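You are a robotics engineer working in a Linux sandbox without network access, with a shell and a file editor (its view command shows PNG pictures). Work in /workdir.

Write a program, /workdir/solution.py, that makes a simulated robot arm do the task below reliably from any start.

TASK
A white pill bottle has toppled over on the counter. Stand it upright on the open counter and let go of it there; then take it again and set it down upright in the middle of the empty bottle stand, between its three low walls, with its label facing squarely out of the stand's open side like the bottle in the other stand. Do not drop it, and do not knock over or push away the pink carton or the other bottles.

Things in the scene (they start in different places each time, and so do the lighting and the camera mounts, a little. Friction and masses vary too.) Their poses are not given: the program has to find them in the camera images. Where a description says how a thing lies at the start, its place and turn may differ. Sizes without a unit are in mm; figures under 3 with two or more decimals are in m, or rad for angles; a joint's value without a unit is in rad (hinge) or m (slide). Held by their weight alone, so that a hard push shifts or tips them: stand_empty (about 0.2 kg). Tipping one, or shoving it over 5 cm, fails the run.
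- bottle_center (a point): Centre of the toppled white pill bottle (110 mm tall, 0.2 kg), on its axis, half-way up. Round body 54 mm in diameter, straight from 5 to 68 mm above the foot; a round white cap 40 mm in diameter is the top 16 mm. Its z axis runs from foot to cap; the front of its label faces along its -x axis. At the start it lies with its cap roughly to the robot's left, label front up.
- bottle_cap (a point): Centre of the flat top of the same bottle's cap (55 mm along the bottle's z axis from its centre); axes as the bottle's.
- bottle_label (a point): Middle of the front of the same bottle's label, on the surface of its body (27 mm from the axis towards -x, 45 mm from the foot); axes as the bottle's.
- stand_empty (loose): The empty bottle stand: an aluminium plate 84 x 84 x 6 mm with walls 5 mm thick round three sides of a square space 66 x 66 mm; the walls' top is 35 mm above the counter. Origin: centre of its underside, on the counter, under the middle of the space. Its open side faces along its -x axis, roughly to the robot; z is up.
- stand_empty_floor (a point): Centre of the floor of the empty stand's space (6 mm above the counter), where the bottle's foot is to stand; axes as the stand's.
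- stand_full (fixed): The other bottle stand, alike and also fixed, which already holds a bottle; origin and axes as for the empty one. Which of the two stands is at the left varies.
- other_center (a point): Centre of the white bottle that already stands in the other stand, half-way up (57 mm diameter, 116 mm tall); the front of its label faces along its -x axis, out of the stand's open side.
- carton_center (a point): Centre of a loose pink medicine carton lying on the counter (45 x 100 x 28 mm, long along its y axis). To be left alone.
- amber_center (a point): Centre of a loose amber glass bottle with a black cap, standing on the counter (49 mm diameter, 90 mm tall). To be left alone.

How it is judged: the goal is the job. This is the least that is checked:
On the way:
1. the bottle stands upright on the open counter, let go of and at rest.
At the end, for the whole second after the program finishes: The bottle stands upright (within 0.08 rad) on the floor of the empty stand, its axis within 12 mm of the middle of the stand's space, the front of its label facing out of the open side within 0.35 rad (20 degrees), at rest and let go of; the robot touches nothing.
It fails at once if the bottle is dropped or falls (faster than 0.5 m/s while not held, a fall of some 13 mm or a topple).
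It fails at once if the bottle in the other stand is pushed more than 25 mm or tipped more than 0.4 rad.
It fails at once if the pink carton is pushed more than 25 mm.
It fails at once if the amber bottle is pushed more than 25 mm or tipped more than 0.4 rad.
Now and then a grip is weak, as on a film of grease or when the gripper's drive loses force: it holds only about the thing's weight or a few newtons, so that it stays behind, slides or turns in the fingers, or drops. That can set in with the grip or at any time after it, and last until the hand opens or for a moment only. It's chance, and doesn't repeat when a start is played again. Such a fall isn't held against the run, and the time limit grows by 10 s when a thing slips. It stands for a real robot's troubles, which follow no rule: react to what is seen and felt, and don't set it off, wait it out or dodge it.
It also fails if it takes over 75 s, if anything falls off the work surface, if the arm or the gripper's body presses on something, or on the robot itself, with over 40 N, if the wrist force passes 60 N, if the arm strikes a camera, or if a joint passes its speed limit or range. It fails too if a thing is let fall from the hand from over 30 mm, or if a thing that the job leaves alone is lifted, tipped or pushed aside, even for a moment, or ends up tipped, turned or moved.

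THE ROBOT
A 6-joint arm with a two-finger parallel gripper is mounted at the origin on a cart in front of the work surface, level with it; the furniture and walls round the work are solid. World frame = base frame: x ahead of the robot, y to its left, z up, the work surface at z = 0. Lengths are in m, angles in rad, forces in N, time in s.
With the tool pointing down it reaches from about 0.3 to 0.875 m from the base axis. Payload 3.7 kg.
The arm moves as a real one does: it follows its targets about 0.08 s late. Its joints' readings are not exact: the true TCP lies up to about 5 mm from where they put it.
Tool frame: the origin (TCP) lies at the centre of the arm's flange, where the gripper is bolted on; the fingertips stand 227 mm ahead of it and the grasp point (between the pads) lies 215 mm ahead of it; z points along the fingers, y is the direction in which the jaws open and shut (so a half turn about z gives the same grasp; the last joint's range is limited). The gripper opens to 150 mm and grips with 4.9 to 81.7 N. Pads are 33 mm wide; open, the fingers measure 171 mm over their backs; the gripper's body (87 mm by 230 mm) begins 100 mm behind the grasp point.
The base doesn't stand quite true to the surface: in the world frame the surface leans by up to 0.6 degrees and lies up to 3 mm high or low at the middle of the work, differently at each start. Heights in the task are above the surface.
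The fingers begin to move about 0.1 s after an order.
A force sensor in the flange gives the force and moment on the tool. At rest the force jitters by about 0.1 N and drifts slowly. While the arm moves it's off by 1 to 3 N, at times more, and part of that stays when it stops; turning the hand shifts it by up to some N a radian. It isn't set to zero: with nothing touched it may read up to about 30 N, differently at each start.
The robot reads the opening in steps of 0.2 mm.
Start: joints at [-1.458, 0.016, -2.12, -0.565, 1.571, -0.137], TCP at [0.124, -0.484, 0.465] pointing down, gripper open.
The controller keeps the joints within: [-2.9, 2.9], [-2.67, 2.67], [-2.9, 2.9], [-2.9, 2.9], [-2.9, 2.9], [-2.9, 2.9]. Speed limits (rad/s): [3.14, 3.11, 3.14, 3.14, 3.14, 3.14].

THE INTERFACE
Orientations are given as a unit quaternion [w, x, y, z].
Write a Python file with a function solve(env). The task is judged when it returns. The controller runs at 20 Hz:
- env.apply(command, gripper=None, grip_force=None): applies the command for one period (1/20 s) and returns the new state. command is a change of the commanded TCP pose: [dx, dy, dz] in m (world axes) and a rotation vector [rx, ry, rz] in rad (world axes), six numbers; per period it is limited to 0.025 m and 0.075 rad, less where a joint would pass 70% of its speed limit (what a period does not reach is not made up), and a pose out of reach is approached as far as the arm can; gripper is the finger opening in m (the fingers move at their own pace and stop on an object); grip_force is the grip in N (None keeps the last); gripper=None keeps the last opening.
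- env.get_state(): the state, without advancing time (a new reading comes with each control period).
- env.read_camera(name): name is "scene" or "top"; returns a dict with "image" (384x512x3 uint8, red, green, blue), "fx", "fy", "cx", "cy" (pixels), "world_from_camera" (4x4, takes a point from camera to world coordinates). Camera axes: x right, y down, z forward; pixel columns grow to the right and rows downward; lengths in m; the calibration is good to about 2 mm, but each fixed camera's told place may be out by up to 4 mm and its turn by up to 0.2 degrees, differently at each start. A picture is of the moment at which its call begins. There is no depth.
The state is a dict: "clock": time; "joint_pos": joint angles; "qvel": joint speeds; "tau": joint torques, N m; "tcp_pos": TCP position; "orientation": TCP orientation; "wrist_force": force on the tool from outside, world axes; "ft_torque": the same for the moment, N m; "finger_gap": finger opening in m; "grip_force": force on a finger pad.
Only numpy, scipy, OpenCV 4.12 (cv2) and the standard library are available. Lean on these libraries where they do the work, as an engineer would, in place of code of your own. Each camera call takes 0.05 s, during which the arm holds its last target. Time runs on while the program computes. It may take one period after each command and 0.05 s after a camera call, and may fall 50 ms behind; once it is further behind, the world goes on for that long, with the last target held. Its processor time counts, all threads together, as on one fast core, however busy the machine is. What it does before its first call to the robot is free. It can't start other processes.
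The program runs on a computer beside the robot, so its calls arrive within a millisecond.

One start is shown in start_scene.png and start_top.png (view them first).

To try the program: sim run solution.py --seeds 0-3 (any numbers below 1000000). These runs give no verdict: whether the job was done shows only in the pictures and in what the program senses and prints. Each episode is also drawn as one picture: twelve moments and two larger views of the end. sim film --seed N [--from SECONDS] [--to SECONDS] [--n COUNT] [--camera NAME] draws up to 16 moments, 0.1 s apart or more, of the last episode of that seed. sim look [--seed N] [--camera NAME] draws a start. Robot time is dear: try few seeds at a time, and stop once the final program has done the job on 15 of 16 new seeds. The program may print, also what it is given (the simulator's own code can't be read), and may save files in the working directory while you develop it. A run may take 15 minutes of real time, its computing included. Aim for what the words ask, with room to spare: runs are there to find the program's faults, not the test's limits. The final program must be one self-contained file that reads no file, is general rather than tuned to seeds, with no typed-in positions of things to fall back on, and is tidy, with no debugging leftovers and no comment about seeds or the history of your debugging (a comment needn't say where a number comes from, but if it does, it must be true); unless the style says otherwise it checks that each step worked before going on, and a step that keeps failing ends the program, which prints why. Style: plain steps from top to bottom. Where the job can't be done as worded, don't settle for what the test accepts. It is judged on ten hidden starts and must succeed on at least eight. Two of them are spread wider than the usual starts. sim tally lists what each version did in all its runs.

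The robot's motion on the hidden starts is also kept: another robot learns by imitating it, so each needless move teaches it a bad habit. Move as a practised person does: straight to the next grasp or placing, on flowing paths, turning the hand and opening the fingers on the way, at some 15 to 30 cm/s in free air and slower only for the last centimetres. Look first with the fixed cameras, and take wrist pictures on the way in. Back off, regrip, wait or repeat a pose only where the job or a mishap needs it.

View /workdir/start_scene.png

View /workdir/start_top.png

```bash
cd /workdir; ls -la; sim --help; nproc; python3 -c "import cv2,scipy,numpy;print(cv2.__version__,scipy.__version__,numpy.__version__)"; python3 -c "import matplotlib"
```

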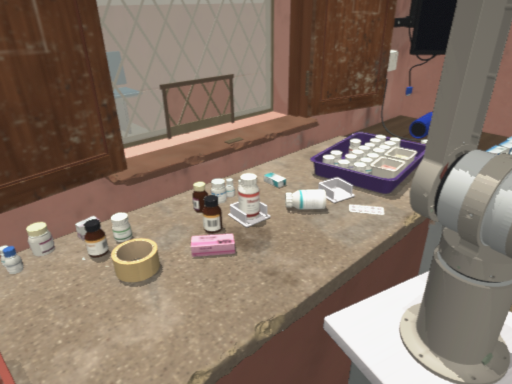

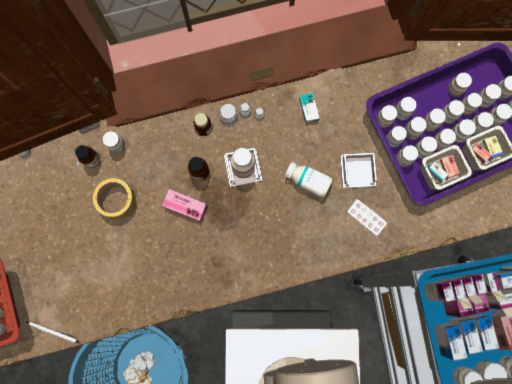

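```text
total 548
drwxr-xr-x  3 agent agent   4096 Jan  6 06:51 .
drwxr-xr-x 23 root  root    4096 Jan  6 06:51 ..
drwxr-xr-x  2 agent agent   4096 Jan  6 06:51 pics
-rw-r--r--  1 agent agent 241200 Jan  1  1970 start_scene.png
-rw-r--r--  1 agent agent 307105 Jan  1  1970 start_top.png
usage: sim [-h] {run,look,film,tally} ...

positional arguments:
  {run,look,film,tally}

options:
  -h, --help            show this help message and exit
4
4.12.0 1.16.1 2.3.5
Traceback (most recent call last):
  File "<string>", line 1, in <module>
    import matplotlib
ModuleNotFoundError: No module named 'matplotlib'
```

```bash
cd /workdir; for c in run look film tally; do sim $c --help; done; ls pics; sim tally
cat > grab.py <<'E'
import numpy as np, pickle, os, time
def solve(env):
    s=env.get_state()
    d={n:env.read_camera(n) for n in ("top","scene")}
    d['state']=s
    os.makedirs('/workdir/data',exist_ok=True)
    k=len(os.listdir('/workdir/data'))
    pickle.dump(d,open('/workdir/data/g%d_%d.pkl'%(time.time()*1000,os.getpid()),'wb'))
    print(s)
    for n in ("top","scene"): print({k:v for k,v in d[n].items() if k!='image'})
E
sim run grab.py --seeds 0; ls pics data
```

```text
usage: sim run [-h] [--seeds SEEDS] [--film] program

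positional arguments:
  program

options:
  -h, --help     show this help message and exit
  --seeds SEEDS
  --film
usage: sim look [-h] [--seed SEED] [--camera CAMERA]

options:
  -h, --help       show this help message and exit
  --seed SEED
  --camera CAMERA
usage: sim film [-h] [--seed SEED] [--from START] [--to STOP] [--n N]
                [--camera CAMERA]

options:
  -h, --help       show this help message and exit
  --seed SEED
  --from START
  --to STOP
  --n N
  --camera CAMERA
usage: sim tally [-h] [program]

positional arguments:
  program

options:
  -h, --help  show this help message and exit
no runs yet
seed 0: ran (1.4 s)
  peaks (forces smoothed over 0.04 s; joint_speed as a share of its limit): {'wrist_N': 0.02, 'joint_speed': 0.0}
  printed:
    {'clock': 0.0, 'joint_pos': array([-1.45780071,  0.01640144, -2.1196235 , -0.56427119,  1.57080273,
           -0.1368029 ]), 'qvel': array([ 0.00092706, -0.0005179 , -0.00101379, -0.00078578, -0.00170504,
           -0.00035107]), 'tau': array([-9.69544187e-03, -1.71135501e+01,  1.83014711e+01, -4.80929079e+00,
           -1.34930666e-02,  1.09332049e-02]), 'tcp_pos': array([ 0.12362945, -0.48450683,  0.46507288]), 'orientation': array([-3.44743181e-04,  7.89686155e-01, -6.13510838e-01, -3.32159274e-04]), 'wrist_force': array([ 2.50162114,  4.16335793, -6.93249471]), 'ft_torque': array([ 0.14593855, -0.02053116,  0.04178628]), 'grip_force': 0.0, 'finger_gap': 0.149919}
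    {'fx': 559.8511937456423, 'fy': 559.8511937456423, 'cx': 255.50657800367458, 'cy': 185.62051646296248, 'world_from_camera': array([[ 0.00399752, -0.98132024,  0.19233981,  0.25821392],
           [-0.9999876 , -0.00335132,  0.00368488,  0.08459434],
           [-0.00297146, -0.19235216, -0.98132146,  1.36067107],
           [ 0.        ,  0.        ,  0.        ,  1.        ]])}
    {'fx': 367.89508360387117, 'fy': 367.89508360387117, 'cx': 263.88016115372386, 'cy': 190.3713042616832, 'world_from_camera': array([[-0.49778348, -0.37983164,  0.77970477, -0.24765114],
           [-0.86678185,  0.24898272, -0.43208428,  0.4612842 ],
           [-0.03001373, -0.89091837, -0.45317065,  0.49056833],
           [ 0.        ,  0.        ,  0.        ,  1.        ]])}
1 run
data:
g1799218333254_897.pkl

pics:
```

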